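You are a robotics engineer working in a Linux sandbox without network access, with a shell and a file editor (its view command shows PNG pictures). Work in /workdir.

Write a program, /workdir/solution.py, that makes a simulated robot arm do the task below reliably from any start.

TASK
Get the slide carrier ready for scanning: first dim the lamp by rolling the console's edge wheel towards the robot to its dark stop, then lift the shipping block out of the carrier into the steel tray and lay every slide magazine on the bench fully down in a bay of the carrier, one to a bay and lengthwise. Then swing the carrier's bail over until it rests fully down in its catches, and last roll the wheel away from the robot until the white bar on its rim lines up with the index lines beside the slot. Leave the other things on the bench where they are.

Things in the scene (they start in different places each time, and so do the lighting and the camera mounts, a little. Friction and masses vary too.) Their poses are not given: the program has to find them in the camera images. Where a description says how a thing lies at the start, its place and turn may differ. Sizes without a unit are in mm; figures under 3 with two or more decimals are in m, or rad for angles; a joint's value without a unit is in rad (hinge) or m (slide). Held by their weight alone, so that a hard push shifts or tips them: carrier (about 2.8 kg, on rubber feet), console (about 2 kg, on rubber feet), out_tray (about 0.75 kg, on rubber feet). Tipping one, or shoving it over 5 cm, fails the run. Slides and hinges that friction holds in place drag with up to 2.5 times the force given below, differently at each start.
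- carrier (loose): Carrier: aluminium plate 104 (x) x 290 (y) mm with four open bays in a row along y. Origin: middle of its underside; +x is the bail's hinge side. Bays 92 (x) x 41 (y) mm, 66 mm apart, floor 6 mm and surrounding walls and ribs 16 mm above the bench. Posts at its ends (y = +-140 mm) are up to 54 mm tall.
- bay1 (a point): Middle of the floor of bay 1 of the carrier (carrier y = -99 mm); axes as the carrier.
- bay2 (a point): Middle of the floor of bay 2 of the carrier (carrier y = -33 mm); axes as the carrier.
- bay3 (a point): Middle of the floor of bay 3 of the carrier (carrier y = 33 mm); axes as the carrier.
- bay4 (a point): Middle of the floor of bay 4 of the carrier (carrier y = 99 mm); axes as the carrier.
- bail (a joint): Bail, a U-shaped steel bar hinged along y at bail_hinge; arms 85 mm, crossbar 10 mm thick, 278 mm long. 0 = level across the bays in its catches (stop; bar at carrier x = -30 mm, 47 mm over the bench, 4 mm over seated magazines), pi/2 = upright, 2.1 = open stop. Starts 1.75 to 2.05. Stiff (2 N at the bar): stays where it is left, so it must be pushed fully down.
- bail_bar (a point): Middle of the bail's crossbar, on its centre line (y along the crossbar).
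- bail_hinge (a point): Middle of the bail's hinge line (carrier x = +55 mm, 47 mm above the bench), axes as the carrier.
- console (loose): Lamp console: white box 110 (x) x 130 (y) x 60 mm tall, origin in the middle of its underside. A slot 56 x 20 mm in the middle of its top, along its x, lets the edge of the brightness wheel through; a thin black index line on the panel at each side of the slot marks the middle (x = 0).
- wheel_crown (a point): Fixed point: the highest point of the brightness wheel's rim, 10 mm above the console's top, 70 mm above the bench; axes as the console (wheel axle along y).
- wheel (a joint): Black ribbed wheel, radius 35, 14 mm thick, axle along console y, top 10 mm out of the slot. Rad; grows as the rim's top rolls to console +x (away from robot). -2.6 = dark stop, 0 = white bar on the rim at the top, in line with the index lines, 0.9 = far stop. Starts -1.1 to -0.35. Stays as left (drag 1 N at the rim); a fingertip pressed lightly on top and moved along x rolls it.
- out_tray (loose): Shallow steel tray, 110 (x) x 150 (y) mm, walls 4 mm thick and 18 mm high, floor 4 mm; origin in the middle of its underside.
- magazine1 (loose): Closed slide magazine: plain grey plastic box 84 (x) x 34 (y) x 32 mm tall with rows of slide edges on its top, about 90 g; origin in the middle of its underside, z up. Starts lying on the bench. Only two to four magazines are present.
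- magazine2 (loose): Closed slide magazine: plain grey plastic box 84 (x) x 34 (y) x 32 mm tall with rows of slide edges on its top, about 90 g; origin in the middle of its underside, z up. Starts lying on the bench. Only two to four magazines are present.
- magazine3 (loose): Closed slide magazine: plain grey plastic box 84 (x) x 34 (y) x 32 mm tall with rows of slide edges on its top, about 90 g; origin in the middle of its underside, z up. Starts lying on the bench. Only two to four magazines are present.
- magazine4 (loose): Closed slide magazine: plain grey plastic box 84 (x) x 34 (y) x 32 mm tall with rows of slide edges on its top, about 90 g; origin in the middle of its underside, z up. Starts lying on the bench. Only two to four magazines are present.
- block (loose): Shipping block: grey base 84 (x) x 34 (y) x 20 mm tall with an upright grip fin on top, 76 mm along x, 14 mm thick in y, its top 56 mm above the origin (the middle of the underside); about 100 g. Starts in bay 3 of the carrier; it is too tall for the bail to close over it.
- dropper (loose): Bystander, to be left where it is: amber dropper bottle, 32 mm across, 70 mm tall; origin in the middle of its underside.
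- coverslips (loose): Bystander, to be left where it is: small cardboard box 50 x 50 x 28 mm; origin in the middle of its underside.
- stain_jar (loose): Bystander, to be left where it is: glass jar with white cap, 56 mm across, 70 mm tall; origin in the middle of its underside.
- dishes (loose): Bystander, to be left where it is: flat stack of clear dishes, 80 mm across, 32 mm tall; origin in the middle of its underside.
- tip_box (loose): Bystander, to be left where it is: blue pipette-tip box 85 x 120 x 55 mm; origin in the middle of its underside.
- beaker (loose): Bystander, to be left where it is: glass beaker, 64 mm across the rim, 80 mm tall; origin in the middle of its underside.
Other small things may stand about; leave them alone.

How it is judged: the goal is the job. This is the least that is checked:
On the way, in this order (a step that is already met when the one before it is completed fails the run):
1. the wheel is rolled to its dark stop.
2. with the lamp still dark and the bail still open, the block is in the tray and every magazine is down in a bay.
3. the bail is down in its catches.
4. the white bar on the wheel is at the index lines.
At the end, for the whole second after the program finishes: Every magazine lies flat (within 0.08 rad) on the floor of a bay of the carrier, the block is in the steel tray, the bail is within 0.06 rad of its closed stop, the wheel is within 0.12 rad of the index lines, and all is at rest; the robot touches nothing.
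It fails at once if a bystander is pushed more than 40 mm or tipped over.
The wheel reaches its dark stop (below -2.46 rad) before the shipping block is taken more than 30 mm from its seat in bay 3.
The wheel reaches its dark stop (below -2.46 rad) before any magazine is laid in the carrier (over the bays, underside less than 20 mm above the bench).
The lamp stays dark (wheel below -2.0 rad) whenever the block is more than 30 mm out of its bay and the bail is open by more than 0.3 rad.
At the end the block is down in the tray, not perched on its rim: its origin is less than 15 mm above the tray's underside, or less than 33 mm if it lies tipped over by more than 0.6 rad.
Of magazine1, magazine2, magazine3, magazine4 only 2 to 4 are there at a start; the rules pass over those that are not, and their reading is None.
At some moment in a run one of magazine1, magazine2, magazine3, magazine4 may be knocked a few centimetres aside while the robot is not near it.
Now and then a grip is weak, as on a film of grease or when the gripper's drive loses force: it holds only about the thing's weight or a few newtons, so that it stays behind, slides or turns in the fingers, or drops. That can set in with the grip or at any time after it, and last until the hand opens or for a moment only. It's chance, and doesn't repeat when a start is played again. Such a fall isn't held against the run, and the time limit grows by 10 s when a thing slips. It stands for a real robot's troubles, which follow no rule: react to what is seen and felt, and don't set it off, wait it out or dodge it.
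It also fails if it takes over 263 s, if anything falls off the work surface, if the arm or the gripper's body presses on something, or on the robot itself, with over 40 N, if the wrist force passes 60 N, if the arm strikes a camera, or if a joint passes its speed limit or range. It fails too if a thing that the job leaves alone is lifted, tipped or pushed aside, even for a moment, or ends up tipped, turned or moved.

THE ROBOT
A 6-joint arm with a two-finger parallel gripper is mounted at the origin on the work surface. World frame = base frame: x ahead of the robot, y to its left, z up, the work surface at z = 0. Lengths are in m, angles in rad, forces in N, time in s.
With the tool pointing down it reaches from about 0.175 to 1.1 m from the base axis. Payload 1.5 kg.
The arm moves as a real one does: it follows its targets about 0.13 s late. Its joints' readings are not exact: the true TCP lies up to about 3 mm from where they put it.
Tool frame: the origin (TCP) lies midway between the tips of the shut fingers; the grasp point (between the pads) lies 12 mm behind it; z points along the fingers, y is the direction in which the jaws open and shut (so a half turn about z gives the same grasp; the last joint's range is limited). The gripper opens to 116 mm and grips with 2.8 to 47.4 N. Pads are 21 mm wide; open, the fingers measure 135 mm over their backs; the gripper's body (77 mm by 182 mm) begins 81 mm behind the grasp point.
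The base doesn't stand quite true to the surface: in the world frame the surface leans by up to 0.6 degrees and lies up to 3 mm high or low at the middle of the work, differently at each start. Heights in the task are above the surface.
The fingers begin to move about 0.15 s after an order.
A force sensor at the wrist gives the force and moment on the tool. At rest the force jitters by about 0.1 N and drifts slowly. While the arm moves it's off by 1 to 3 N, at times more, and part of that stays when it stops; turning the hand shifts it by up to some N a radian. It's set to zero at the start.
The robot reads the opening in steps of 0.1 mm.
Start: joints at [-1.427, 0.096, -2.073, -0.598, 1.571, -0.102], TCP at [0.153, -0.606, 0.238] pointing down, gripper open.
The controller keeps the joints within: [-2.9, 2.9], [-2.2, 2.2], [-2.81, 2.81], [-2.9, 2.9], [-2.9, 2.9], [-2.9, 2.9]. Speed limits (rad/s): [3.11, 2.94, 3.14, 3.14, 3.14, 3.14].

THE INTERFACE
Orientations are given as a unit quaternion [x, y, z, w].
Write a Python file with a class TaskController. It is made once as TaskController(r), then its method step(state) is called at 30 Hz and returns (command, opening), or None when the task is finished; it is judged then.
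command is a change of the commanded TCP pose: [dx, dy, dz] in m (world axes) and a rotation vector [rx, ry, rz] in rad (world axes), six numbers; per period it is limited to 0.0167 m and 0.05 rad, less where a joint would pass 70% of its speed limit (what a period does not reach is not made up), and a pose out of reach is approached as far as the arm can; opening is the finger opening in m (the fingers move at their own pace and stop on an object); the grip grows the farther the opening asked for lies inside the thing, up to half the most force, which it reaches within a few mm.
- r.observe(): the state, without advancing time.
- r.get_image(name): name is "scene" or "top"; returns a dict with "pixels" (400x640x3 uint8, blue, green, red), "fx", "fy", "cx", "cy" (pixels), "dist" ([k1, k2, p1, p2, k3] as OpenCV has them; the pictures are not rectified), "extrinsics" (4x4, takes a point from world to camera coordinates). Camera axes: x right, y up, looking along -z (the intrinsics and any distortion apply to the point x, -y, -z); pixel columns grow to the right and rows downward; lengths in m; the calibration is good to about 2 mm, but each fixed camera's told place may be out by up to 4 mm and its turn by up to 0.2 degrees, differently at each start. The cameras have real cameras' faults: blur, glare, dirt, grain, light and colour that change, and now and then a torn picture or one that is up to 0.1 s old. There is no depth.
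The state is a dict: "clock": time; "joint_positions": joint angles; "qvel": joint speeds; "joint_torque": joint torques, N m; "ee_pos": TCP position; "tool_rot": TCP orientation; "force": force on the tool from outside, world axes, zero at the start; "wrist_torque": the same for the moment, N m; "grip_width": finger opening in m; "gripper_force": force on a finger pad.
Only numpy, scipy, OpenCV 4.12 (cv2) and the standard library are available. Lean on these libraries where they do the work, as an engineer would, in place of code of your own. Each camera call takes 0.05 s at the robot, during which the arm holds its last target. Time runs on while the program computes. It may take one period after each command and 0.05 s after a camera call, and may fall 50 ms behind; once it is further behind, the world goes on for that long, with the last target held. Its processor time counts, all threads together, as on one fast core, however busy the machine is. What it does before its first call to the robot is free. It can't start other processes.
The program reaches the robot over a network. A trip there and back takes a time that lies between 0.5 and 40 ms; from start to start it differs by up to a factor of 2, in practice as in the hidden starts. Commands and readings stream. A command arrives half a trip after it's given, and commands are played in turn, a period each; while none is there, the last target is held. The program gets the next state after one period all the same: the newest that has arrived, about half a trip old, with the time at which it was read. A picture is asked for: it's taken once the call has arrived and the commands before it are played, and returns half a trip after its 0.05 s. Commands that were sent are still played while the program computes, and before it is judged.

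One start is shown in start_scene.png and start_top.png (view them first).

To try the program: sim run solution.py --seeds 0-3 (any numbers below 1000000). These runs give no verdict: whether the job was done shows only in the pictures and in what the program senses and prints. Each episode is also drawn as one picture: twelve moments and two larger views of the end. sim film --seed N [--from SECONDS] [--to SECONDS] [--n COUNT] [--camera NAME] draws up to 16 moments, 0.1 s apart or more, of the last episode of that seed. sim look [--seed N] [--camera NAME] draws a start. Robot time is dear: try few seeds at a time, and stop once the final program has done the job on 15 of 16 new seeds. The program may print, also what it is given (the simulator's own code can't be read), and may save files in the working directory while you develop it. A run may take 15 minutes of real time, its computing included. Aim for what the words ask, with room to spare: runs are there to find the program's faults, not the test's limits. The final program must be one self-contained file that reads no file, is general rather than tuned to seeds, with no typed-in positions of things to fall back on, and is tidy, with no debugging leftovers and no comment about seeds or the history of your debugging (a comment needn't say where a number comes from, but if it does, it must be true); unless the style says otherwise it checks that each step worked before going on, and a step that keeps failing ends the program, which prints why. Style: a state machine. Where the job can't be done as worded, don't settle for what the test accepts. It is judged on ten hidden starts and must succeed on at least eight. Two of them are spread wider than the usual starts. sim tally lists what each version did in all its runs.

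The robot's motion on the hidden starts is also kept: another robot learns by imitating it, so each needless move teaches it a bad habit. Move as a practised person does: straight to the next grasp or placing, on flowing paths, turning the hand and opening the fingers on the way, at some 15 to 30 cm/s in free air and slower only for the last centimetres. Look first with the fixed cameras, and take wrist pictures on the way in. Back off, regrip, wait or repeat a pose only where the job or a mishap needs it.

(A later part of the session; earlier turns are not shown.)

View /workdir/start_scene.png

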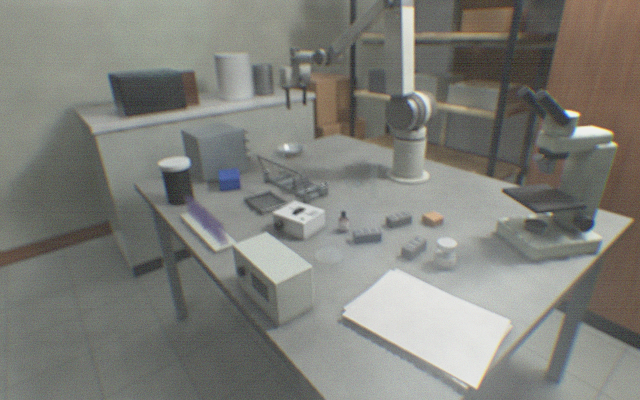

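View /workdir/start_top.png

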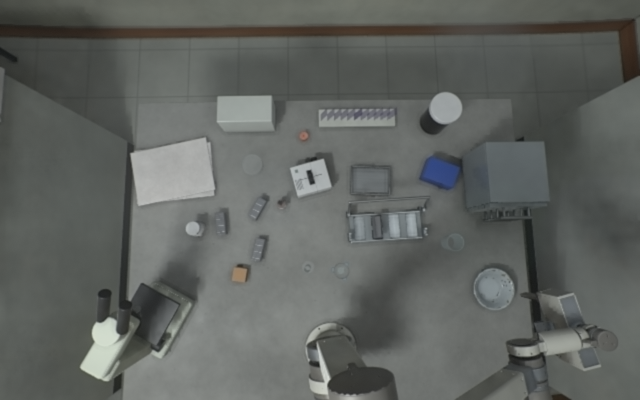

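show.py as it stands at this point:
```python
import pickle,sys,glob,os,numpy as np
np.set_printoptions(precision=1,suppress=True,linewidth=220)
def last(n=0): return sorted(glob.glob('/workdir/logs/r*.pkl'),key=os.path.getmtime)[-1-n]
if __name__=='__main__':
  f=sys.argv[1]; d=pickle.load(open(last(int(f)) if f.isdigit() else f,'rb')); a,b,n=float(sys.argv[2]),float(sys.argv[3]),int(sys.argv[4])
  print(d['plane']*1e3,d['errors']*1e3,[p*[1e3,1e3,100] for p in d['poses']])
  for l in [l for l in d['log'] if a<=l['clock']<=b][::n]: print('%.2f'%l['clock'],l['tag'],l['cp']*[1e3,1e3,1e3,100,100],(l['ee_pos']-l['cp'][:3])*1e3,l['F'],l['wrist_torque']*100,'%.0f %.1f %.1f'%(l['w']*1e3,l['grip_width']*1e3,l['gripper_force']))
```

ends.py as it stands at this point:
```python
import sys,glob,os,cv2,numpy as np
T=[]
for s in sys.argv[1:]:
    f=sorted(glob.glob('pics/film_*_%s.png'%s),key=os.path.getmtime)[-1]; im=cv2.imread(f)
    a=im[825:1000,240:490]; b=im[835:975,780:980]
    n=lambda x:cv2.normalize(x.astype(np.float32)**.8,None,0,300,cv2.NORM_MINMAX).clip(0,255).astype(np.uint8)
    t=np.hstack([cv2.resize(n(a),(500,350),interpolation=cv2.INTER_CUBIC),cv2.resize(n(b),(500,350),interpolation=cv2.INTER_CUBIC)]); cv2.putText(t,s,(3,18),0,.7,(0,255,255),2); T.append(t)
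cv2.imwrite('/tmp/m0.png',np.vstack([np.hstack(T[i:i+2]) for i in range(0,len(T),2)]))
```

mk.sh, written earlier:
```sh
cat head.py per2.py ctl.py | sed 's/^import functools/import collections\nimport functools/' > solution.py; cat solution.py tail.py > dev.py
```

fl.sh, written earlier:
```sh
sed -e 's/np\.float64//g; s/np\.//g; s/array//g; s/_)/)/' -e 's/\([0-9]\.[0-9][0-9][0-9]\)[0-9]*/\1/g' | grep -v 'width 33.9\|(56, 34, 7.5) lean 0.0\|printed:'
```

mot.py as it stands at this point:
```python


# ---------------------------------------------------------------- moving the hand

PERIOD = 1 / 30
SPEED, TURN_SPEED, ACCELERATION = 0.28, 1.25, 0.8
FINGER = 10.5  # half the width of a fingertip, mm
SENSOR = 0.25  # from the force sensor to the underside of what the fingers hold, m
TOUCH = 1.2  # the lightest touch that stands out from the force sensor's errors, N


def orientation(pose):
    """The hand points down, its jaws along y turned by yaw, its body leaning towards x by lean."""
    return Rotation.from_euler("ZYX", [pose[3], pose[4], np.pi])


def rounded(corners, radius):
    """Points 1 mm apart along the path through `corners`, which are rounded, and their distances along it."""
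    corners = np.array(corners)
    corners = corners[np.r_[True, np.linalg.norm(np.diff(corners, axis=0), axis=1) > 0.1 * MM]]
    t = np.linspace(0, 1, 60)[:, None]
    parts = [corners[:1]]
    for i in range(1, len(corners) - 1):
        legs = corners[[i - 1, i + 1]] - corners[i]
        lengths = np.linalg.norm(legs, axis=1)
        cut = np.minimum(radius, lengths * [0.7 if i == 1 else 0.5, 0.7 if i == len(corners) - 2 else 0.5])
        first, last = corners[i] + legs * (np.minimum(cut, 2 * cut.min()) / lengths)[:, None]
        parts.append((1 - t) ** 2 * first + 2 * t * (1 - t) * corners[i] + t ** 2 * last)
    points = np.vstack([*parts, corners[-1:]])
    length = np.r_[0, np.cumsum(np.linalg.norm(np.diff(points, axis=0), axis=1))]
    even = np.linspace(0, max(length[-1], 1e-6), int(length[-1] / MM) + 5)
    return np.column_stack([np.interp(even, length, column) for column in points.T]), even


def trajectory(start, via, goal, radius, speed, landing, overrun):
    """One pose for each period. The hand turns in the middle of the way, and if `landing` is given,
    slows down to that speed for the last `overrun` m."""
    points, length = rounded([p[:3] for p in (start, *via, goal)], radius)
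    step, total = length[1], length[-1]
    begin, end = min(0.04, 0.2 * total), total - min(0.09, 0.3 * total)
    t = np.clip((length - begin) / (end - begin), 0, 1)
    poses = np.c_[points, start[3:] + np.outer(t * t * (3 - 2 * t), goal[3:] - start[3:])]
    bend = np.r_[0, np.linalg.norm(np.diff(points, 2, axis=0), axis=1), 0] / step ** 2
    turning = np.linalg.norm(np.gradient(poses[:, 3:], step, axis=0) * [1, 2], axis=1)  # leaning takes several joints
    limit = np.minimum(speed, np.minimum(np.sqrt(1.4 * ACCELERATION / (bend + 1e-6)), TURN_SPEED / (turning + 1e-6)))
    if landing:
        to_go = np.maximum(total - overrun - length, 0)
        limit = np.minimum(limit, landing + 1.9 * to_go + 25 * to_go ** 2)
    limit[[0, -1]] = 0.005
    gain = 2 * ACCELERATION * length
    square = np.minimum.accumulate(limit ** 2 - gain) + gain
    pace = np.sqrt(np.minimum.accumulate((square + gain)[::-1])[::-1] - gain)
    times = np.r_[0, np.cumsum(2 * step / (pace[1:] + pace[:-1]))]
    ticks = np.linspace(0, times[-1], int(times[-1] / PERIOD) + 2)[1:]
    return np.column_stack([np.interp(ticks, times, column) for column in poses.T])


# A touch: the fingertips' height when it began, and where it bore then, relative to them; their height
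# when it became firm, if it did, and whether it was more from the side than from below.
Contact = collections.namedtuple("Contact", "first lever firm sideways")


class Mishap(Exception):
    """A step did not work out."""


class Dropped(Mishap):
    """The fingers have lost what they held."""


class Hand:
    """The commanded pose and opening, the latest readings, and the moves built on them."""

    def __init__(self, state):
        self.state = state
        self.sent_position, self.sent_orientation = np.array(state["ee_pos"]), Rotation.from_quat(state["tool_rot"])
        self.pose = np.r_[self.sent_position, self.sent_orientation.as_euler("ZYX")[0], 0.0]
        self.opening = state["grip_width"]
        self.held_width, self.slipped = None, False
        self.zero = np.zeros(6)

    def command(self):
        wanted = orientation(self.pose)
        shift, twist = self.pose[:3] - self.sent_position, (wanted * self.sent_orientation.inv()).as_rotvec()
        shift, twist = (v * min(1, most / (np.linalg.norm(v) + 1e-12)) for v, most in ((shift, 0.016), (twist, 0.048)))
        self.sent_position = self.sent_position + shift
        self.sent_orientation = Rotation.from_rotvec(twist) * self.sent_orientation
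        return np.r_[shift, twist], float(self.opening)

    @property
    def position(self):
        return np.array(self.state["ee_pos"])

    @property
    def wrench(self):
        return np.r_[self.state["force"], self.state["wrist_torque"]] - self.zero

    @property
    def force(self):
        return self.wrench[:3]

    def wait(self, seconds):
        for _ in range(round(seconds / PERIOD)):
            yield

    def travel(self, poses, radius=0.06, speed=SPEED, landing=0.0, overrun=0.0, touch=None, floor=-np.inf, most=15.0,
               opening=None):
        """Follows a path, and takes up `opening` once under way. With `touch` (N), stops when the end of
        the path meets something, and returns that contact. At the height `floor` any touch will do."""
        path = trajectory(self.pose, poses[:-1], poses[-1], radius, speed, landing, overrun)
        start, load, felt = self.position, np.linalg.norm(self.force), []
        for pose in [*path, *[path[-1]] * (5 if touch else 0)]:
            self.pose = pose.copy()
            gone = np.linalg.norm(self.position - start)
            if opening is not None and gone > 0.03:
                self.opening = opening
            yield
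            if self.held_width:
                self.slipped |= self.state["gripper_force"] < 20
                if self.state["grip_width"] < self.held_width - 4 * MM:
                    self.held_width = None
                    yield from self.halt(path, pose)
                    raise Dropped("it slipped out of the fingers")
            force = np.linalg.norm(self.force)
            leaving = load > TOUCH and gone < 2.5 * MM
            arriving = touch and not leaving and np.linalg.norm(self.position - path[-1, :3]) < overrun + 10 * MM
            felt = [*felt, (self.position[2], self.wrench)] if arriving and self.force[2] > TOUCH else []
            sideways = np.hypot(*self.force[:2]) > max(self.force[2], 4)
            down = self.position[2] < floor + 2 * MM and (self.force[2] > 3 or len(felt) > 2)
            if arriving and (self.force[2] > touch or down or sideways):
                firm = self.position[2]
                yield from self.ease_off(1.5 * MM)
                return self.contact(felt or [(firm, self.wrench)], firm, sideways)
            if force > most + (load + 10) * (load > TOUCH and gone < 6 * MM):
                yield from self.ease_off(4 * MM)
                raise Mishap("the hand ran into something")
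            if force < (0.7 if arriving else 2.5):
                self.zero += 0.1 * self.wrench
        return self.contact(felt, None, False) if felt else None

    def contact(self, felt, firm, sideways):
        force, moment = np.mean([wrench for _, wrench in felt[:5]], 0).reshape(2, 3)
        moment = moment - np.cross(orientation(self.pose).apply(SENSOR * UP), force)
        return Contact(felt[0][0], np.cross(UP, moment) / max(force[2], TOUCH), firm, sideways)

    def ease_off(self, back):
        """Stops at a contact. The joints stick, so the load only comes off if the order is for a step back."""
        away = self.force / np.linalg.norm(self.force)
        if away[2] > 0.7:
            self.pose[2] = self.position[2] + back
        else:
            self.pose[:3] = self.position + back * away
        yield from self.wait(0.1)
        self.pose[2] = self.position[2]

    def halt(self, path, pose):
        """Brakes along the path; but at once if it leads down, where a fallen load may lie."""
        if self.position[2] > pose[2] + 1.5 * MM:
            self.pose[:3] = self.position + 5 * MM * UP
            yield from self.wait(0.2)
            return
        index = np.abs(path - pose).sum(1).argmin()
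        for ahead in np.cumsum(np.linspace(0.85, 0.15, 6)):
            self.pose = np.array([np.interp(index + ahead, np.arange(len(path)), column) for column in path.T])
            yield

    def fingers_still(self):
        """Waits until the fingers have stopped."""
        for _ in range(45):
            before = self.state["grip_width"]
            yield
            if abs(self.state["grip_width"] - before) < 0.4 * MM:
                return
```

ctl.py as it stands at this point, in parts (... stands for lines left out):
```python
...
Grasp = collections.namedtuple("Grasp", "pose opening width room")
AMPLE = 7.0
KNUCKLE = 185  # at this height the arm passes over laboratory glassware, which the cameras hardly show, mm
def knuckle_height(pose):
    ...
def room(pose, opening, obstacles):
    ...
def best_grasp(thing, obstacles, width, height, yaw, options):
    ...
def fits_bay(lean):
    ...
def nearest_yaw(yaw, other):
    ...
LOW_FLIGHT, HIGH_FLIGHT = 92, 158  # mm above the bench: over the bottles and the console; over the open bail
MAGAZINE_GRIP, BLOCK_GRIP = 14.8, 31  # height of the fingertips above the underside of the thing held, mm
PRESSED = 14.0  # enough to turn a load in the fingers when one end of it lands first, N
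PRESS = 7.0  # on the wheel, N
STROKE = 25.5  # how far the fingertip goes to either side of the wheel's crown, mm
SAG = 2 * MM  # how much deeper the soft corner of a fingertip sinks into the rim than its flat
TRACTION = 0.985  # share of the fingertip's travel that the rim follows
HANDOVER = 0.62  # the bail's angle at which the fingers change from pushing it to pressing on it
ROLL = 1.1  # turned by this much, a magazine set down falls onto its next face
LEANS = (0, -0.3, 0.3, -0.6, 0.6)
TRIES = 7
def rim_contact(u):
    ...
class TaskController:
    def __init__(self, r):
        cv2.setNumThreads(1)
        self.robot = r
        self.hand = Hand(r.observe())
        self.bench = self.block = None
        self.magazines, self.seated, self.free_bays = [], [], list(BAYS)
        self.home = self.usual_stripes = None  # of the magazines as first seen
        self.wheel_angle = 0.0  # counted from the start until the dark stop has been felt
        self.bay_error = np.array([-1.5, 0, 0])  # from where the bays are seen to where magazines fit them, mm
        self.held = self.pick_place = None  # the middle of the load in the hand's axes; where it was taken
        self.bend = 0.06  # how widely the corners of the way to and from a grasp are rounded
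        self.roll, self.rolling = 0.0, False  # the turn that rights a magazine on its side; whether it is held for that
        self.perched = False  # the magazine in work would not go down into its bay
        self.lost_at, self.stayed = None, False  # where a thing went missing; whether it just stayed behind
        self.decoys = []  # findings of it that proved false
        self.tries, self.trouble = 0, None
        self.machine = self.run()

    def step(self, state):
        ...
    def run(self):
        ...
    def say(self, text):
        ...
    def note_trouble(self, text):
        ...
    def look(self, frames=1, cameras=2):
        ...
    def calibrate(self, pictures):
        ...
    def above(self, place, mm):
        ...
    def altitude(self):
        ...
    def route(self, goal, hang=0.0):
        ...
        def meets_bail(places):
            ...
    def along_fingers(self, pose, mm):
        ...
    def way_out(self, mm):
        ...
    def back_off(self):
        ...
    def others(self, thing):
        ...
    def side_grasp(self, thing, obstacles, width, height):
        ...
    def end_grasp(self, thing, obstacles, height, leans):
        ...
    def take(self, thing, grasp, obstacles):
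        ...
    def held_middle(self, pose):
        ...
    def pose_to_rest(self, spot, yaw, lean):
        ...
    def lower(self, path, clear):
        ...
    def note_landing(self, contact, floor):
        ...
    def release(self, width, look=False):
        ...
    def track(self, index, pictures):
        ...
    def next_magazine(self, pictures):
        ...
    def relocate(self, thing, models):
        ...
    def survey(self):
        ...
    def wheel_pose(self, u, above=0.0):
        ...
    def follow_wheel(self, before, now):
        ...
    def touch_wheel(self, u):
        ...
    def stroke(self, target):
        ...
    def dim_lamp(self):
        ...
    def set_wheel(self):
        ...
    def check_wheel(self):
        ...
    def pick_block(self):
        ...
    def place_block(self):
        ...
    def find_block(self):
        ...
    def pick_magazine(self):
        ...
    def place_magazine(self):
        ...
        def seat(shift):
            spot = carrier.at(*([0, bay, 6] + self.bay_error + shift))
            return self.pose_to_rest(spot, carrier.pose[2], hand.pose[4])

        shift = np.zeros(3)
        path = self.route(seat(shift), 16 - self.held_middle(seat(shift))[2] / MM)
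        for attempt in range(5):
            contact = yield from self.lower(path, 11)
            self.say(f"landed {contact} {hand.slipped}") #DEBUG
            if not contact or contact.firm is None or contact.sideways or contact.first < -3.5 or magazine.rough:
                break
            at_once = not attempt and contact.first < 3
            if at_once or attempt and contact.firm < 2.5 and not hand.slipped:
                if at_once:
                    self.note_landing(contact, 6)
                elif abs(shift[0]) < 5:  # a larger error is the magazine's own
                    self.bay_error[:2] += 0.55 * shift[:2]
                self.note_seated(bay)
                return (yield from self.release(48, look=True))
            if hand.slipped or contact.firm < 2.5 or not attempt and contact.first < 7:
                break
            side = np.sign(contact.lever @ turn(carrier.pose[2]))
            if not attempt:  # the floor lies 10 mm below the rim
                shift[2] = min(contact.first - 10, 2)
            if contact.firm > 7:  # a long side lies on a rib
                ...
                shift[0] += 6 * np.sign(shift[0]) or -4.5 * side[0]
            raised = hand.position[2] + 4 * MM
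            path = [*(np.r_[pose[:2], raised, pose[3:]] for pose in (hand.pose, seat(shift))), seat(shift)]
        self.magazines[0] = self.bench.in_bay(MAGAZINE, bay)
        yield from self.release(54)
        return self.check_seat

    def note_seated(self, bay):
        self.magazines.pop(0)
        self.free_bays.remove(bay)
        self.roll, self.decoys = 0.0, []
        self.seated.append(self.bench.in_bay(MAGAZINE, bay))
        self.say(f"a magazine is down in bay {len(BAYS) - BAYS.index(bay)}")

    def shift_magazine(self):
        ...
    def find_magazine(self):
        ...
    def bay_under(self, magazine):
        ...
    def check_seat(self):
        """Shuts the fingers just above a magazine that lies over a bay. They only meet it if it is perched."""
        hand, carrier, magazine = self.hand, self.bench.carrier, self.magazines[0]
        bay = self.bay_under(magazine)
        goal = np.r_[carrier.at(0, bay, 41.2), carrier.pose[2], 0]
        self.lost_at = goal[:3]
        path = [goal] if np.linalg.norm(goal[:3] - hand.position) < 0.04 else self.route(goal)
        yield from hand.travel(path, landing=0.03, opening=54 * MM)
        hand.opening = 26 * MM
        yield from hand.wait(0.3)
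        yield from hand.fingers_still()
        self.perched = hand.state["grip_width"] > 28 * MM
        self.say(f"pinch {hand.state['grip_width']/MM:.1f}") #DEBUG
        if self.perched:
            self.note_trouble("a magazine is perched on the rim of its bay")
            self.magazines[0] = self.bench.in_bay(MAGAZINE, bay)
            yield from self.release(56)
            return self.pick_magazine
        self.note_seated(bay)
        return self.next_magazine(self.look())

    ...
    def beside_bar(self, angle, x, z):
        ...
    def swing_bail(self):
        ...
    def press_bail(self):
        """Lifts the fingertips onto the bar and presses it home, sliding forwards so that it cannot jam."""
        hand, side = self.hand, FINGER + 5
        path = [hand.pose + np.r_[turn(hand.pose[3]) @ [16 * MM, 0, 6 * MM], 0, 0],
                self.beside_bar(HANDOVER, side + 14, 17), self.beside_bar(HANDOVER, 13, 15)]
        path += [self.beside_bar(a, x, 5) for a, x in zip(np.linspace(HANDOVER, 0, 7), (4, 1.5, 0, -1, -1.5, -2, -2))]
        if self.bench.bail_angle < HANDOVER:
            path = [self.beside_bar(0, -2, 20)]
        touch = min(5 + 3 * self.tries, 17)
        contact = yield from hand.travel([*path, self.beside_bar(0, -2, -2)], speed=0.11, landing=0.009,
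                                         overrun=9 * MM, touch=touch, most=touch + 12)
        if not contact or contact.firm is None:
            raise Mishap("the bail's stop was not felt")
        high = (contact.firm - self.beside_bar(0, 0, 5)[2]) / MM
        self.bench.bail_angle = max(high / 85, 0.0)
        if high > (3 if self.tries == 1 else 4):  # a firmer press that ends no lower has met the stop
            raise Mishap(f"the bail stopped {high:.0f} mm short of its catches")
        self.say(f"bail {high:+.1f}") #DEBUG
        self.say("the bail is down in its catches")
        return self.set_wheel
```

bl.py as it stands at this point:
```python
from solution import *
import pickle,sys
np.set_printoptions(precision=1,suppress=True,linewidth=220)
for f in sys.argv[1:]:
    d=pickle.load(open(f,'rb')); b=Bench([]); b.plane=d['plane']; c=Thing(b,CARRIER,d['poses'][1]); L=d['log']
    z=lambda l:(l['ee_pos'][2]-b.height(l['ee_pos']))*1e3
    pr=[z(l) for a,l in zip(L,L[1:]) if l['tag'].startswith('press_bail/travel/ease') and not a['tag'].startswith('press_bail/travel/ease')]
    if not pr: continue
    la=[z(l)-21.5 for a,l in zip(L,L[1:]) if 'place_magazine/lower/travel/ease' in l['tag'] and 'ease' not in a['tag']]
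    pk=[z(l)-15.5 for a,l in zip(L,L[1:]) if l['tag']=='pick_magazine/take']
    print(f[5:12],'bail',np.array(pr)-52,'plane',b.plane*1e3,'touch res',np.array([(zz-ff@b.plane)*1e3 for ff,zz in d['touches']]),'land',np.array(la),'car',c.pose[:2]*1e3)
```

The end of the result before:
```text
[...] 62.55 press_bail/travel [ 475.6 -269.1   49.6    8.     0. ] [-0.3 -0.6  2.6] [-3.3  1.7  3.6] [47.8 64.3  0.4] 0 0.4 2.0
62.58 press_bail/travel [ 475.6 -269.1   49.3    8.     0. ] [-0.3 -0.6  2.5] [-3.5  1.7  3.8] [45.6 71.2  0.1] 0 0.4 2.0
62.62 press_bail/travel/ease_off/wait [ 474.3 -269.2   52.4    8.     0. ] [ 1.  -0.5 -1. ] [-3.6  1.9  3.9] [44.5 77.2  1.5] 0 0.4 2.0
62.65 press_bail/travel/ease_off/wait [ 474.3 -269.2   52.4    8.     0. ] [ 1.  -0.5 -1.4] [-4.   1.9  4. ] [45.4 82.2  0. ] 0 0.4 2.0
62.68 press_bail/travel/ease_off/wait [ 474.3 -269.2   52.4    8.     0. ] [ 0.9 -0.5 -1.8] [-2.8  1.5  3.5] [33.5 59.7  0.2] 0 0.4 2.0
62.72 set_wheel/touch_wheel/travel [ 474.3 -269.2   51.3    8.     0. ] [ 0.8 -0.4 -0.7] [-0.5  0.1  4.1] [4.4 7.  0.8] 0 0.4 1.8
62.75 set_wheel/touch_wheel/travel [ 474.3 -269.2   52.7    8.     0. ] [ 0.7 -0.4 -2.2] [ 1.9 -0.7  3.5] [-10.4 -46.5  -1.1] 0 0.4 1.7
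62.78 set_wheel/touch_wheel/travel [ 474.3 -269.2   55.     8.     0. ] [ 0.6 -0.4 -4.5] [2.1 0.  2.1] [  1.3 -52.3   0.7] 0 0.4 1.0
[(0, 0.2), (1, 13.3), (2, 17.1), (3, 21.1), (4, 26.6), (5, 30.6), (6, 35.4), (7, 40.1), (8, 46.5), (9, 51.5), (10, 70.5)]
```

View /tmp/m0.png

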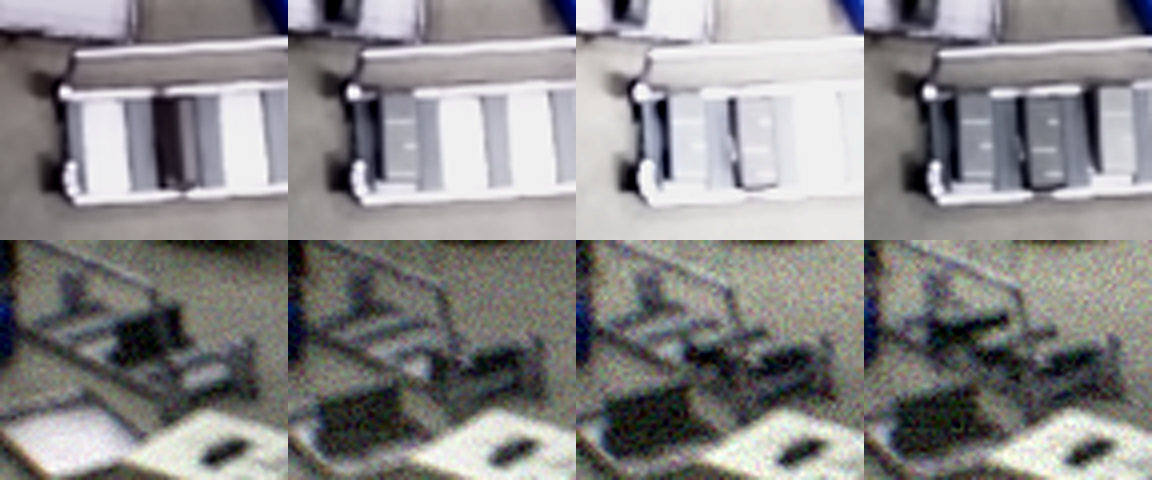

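```bash
cd /workdir && export OMP_NUM_THREADS=1; python3 - <<'E'
def rep(a,b,n=1):
    global s
    assert s.count(a)>=1,a
    s=s.replace(a,b) if n==0 else s.replace(a,b,n)
s=open('mot.py').read()
rep("touch=None, floor=-np.inf, most=15.0,\n               opening=None):","touch=None, side=4.0,\n               floor=-np.inf, most=15.0, opening=None):")
rep('''With `touch` (N), stops when the end of
        the path meets something, and returns that contact. At the height `floor` any touch will do."""''','''With `touch` (N), stops when the end of
        the path meets something with that force, or with `side` from the side, and returns that contact.
        At the height `floor` any touch will do."""''')
rep("max(self.force[2], 4)","max(self.force[2], side)")
open('mot.py','w').write(s)
s=open('ctl.py').read()
rep("overrun=9 * MM, touch=touch, most=touch + 12)","overrun=9 * MM, touch=touch, side=np.inf, most=touch + 12)")
rep("touch = min(5 + 3 * self.tries, 17)","touch = min(6 + 3 * self.tries, 18)")
rep("""        self.say(f"bail {high:+.1f}") #DEBUG
        self.say("the bail is down in its catches")""","""        self.say(f"the bail is down in its catches, {high:+.1f} mm from where its stop was expected")""")
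rep("at_once = not attempt and contact.first < 3","at_once = not attempt and contact.first < 2.2")
rep("""                self.note_seated(bay)
                return (yield""","""                self.note_seated(bay, "felt on its floor")
                return (yield""")
rep("""            if hand.slipped or contact.firm < 2.5 or not attempt and contact.first < 7:
                break
""","""            if hand.slipped or not attempt and (contact.first < 6.5 or contact.first - contact.firm > 8):
                break  # it has shifted in the fingers, so heights tell nothing
            self.say("the magazine is on the rim of its bay")
""")
rep("shift[2] = min(contact.first - 10, 2)","shift[2] = min(contact.first - 10, 1)")
rep("            if contact.firm > 7:  # a long side lies on a rib","            if contact.firm > 6.5 and contact.first - contact.firm < 3:  # a long side lies on a rib")
rep("def note_seated(self, bay):","def note_seated(self, bay, how):")
rep("{len(BAYS) - BAYS.index(bay)}\")","{len(BAYS) - BAYS.index(bay)}: {how}\")")
rep("""        self.note_seated(bay)
        return self.next""","""        self.note_seated(bay, "the fingers shut freely above it")
        return self.next""")
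rep("carrier.at(0, bay, 41.2)","carrier.at(0, bay, 40.3)")
rep("""self.perched = hand.state["grip_width"] > 28 * MM""","""self.perched = hand.state["grip_width"] > 28 * MM or hand.state["gripper_force"] > 2.5 or hand.force[2] > 3""")
rep("np.array([-1.5, 0, 0])","np.array([-2.0, 0, 0])")
rep("""        self.say(f"pinch {hand.state['grip_width']/MM:.1f}") #DEBUG""","""        self.say(f"pinch {hand.state['grip_width']/MM:.1f} {hand.state['gripper_force']:.1f} {hand.force[2]:.1f}") #DEBUG""")
open('ctl.py','w').write(s)
E
sh mk.sh; cat > pc.py <<'E'
import pickle,sys,numpy as np
for f in sys.argv[1:]:
    L=pickle.load(open(f,'rb'))['log']; o=[]
    for a,l in zip(L,L[1:]):
        if a['tag'].startswith('check_seat/fingers') and not l['tag'].startswith('check_seat/fingers'): o.append('%.1f/%.1f/%.1f'%(l['grip_width']*1e3,l['gripper_force'],l['F'][2]))
    b=[l['F'][2] for l in L if l['tag'].startswith('press_bail/travel/ease')]
    print(f[5:12],'bail peak %.0f'%max(b) if b else '',o)
E
python3 pc.py logs/r223[679]*.pkl logs/r22[456]*.pkl; sim run dev.py --seeds 1001-1001 | sh fl.sh
```

```text
r223684 bail peak 22 []
r223699 bail peak 20 ['26.1/0.0/0.1']
r223702 bail peak 20 ['26.1/0.0/0.3', '26.1/0.0/0.1']
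r223705 bail peak 20 []
r223910 bail peak 17 []
r223917 bail peak 19 []
r223921 bail peak 18 []
r223924 bail peak 19 ['26.1/0.0/0.4']
r224032 bail peak 20 []
r224037 bail peak 19 []
r224038 bail peak 19 []
r224066 bail peak 22 ['29.6/22.9/9.3', '32.4/23.7/0.4']
r224305  ['29.3/21.8/6.8']
r224358 bail peak 18 ['32.8/23.7/0.5', '32.5/23.5/0.4']
r224553  []
r224566 bail peak 19 ['26.1/0.0/0.1']
r224608 bail peak 19 ['26.1/0.0/0.2']
r224995 bail peak 19 ['26.1/0.0/0.2']
r224999 bail peak 20 []
r225003 bail peak 19 []
r225015 bail peak 31 []
r225034 bail peak 1 []
r225038 bail peak 30 []
r225232  []
r225557 bail peak 23 []
r225597 bail peak 20 []
r226009 bail peak 4 ['26.3/7.1/10.5', '26.4/9.5/15.1']
seed 1001: ran (71.2 s, 1.25 s of it while the program computed)
  peaks (forces smoothed over 0.04 s; joint_speed as a share of its limit): {'wrist_N': 25.13, 'joint_speed': 0.35}
       0.2 s  found 4 magazines; the bail stands at 1.81 rad
       9.5 s  the wheel met its dark stop after 1.83 rad
      17.0 s  landed Contact(first=(0.200), lever=([ 0.024, -0.012,  0.        ]), firm=(0.200), sideways=False) False
      17.0 s  the block is in the tray
      25.1 s  landed Contact(first=(7.832), lever=([ 0.057,  0.005, -0.        ]), firm=(2.360), sideways=False) False
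      25.1 s  the magazine is on the rim of its bay
      26.4 s  landed Contact(first=(4.064), lever=([-0.032, -0.007,  0.        ]), firm=(1.628), sideways=False) False
      26.4 s  a magazine is down in bay 4: felt on its floor
      35.5 s  landed Contact(first=(-1.420), lever=([-0.008,  0.009,  0.        ]), firm=(-1.420), sideways=False) False
      35.5 s  a magazine is down in bay 3: felt on its floor
      40.6 s  width 34.2
      45.5 s  landed Contact(first=(-1.266), lever=([ 0.008, -0.012 ,  0.        ]), firm=(-1.266), sideways=False) False
      45.5 s  a magazine is down in bay 2: felt on its floor
      56.5 s  landed Contact(first=(-0.211), lever=([-0.036, -0.010,  0.        ]), firm=(-0.211), sideways=False) False
      56.5 s  a magazine is down in bay 1: felt on its floor
      62.0 s  the bail is down in its catches, -0.3 mm from where its stop was expected
      69.7 s  wheel reckoned at -0.032, seen at -0.044
      69.7 s  the white bar is -0.04 rad from the index lines
      69.7 s  the carrier is ready for scanning
    logs/r226136_24388.pkl
seed 1001 drawn, picture: /workdir/pics/film_117_1001.png
1 run
```

```bash
cd /workdir && export OMP_NUM_THREADS=1; python3 show.py logs/r225034_22052.pkl 39.2 40.5 2 | grep -v '^\[\|^ \[' | cut -c 1-150
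```

```text
39.23 press_bail/travel [ 387.9 -190.6   63.1    6.3    0. ] [ 2.4 -0.6  8.7] [ 0.4 -0.   0.6] [  4.4 -48.7  -0.4] 0 0.4 1.2
39.29 press_bail/travel [ 387.4 -190.7   60.8    6.3    0. ] [ 1.7 -0.7  7.3] [-0.1 -0.3  0.9] [ -4.3 -34.6  -2.1] 0 0.4 1.3
39.36 press_bail/travel [ 387.  -190.7   58.9    6.3    0. ] [ 1.3 -0.7  6.2] [-0.3 -0.4  1.1] [-10.  -25.   -1.6] 0 0.4 1.4
39.42 press_bail/travel [ 386.8 -190.7   57.2    6.3    0. ] [ 0.9 -0.6  5.3] [-0.2 -0.7  0.5] [-14.  -20.1  -1.1] 0 0.4 1.4
39.49 press_bail/travel [ 386.6 -190.7   55.8    6.3    0. ] [ 0.6 -0.7  4.7] [-0.4 -0.3  0.5] [-15.3 -15.5  -1.1] 0 0.4 1.4
39.56 press_bail/travel [ 386.5 -190.7   54.5    6.3    0. ] [ 0.5 -0.7  4.2] [-0.7 -0.7  0.4] [-18.  -11.6  -1.1] 0 0.4 1.4
39.62 press_bail/travel [ 386.4 -190.7   53.4    6.3    0. ] [ 0.2 -0.7  3.7] [-1.  -0.8  0.8] [-21.4  -3.6  -1. ] 0 0.4 1.4
39.69 press_bail/travel [ 386.3 -190.7   52.5    6.3    0. ] [ 0.1 -0.7  3.4] [-1.1 -1.   0.7] [-24.8   3.2  -1.4] 0 0.4 1.5
39.76 press_bail/travel [ 386.3 -190.7   51.6    6.3    0. ] [-0.  -0.6  3. ] [-1.6 -0.8  1.1] [-29.3   9.6  -0.2] 0 0.4 1.5
39.83 press_bail/travel [ 386.3 -190.7   50.9    6.3    0. ] [-0.1 -0.6  2.7] [-2.1 -1.1  1.1] [-32.9  18.3  -1.5] 0 0.4 1.5
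39.89 press_bail/travel [ 386.2 -190.7   50.2    6.3    0. ] [-0.1 -0.6  2.5] [-2.4 -1.3  1.1] [-33.4  26.1  -1.7] 0 0.4 1.5
39.96 press_bail/travel [ 386.2 -190.7   49.6    6.3    0. ] [-0.2 -0.6  2.3] [-2.5 -1.4  1.2] [-34.1  30.6  -1.6] 0 0.4 1.5
40.02 press_bail/travel [ 386.2 -190.7   49.     6.3    0. ] [-0.3 -0.6  2.2] [-2.8 -1.2  1. ] [-35.4  36.1  -0.5] 0 0.4 1.5
40.09 press_bail/travel [ 386.2 -190.7   48.4    6.3    0. ] [-0.3 -0.6  2.1] [-3.1 -1.7  1.1] [-37.1  42.   -1.3] 0 0.4 1.5
40.16 press_bail/travel [ 386.2 -190.7   47.8    6.3    0. ] [-0.3 -0.6  2.1] [-3.3 -1.7  0.8] [-39.5  50.7  -0.4] 0 0.4 1.5
40.23 press_bail/travel/ease_off/wait [ 384.6 -192.    49.9    6.3    0. ] [ 1.3  0.7 -0.6] [-3.5 -1.8  0.9] [-42.2  56.2  -0.2] 0 0.4 1.5
40.29 set_wheel/touch_wheel/travel [ 384.6 -192.    49.8    6.3    0. ] [ 1.2  0.7 -0.7] [-1.3 -1.   0.7] [-27.6   6.8   0.3] 0 0.4 1.2
40.36 set_wheel/touch_wheel/travel [ 384.6 -192.    53.4    6.3    0. ] [ 1.   0.6 -4.5] [1.4 1.1 0.3] [ 24.6 -57.8  -0.9] 0 0.4 1.3
40.42 set_wheel/touch_wheel/travel [ 384.6 -192.    60.7    6.3    0. ] [  0.6   0.2 -11.5] [-1.  -0.2 -2.5] [ 0.4 -2.3 -0.1] 0 0.4 0.0
40.49 set_wheel/touch_wheel/travel [ 385.9 -190.4   70.3    6.3    0. ] [ -1.9  -0.8 -19.6] [-1.3 -0.1 -2.9] [ 0.2  0.7 -0.1] 0 0.4 0.0
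```

```bash
cd /workdir && md5sum solution.py && grep -c DEBUG solution.py; sim run solution.py --seeds 2000-2007 | tee final_b.txt | grep -v 'printed:\|drawn\|ready for' | sed 's/(forces smoothed.*limit)//'; python3 ends.py 2000 2001 2002 2003 2004 2005 2006 2007
```

View /tmp/m0.png

```text
c5893247cce44c08ba4e24d214e3edee  solution.py
0
seed 2000: ran (48.52 s, 1.29 s of it while the program computed)
  peaks : {'wrist_N': 20.96, 'joint_speed': 0.48}
       0.2 s  found 2 magazines; the bail stands at 1.79 rad
       9.5 s  the wheel met its dark stop after 2.07 rad
      17.3 s  the block is in the tray
      25.4 s  a magazine is down in bay 4: felt on its floor
      34.2 s  a magazine is down in bay 3: felt on its floor
      39.6 s  the bail is down in its catches, +0.4 mm from where its stop was expected
      47.1 s  the white bar is -0.04 rad from the index lines
seed 2001: ran (60.72 s, 1.27 s of it while the program computed)
  peaks : {'wrist_N': 24.37, 'joint_speed': 0.36}
       0.2 s  found 3 magazines; the bail stands at 1.83 rad
      10.2 s  the wheel met its dark stop after 2.05 rad
      17.6 s  the block is in the tray
      27.8 s  a magazine is down in bay 4: the fingers shut freely above it
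      36.2 s  a magazine is down in bay 3: felt on its floor
      46.1 s  a magazine is down in bay 2: felt on its floor
      51.5 s  the bail is down in its catches, +0.7 mm from where its stop was expected
      59.3 s  the white bar is +0.04 rad from the index lines
seed 2002: ran (58.03 s, 1.18 s of it while the program computed)
  peaks : {'wrist_N': 25.96, 'joint_speed': 0.36}
       0.2 s  found 3 magazines; the bail stands at 1.97 rad
       9.7 s  the wheel met its dark stop after 2.38 rad
      17.2 s  the block is in the tray
      25.5 s  a magazine is down in bay 4: felt on its floor
      34.0 s  a magazine is down in bay 3: felt on its floor
      43.6 s  a magazine is down in bay 2: felt on its floor
      49.2 s  the bail is down in its catches, +0.7 mm from where its stop was expected
      56.6 s  the white bar is -0.04 rad from the index lines
seed 2003: ran (59.07 s, 1.26 s of it while the program computed)
  peaks : {'wrist_N': 23.66, 'joint_speed': 0.36}
       0.2 s  found 3 magazines; the bail stands at 1.85 rad
      10.0 s  the wheel met its dark stop after 2.20 rad
      17.3 s  the block is in the tray
      25.1 s  a magazine is down in bay 4: felt on its floor
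      34.3 s  the magazine is on the rim of its bay
      35.4 s  a magazine is down in bay 3: felt on its floor
      44.6 s  a magazine is down in bay 2: felt on its floor
      50.1 s  the bail is down in its catches, -0.3 mm from where its stop was expected
      57.7 s  the white bar is -0.04 rad from the index lines
seed 2004: ran (76.93 s, 1.16 s of it while the program computed)
  peaks : {'wrist_N': 25.1, 'joint_speed': 0.31}
       0.2 s  found 4 magazines; the bail stands at 1.95 rad
      10.0 s  the wheel met its dark stop after 2.18 rad
      18.6 s  the block is in the tray
      27.7 s  a magazine is down in bay 4: felt on its floor
      38.8 s  a magazine is down in bay 3: the fingers shut freely above it
      50.2 s  a magazine is down in bay 2: felt on its floor
      61.6 s  a magazine is down in bay 1: felt on its floor
      67.3 s  the bail is down in its catches, +0.2 mm from where its stop was expected
      75.5 s  the white bar is -0.03 rad from the index lines
seed 2005: ran (47.72 s, 1.37 s of it while the program computed)
  peaks : {'wrist_N': 22.23, 'joint_speed': 0.26}
       0.2 s  found 2 magazines; the bail stands at 1.85 rad
       9.2 s  the wheel met its dark stop after 1.80 rad
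      16.3 s  the block is in the tray
      24.2 s  a magazine is down in bay 4: felt on its floor
      33.2 s  a magazine is down in bay 3: felt on its floor
      38.8 s  the bail is down in its catches, -0.9 mm from where its stop was expected
      46.3 s  the white bar is -0.04 rad from the index lines
seed 2006: ran (51.22 s, 1.33 s of it while the program computed)
  peaks : {'wrist_N': 25.19, 'joint_speed': 0.34}
       0.2 s  found 2 magazines; the bail stands at 2.01 rad
       9.9 s  the wheel met its dark stop after 2.31 rad
      18.3 s  the block is in the tray
      26.1 s  a magazine is down in bay 4: felt on its floor
      36.2 s  a magazine is down in bay 3: felt on its floor
      41.8 s  the bail is down in its catches, +0.8 mm from where its stop was expected
      49.8 s  the white bar is +0.02 rad from the index lines
seed 2007: ran (48.83 s, 1.18 s of it while the program computed)
  peaks : {'wrist_N': 27.28, 'joint_speed': 0.32}
       0.2 s  found 2 magazines; the bail stands at 1.83 rad
       9.8 s  the wheel met its dark stop after 2.26 rad
      17.0 s  the block is in the tray
      25.0 s  a magazine is down in bay 4: felt on its floor
      34.4 s  a magazine is down in bay 3: felt on its floor
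      39.9 s  the bail is down in its catches, -1.0 mm from where its stop was expected
      47.4 s  the white bar is -0.02 rad from the index lines
8 run
```

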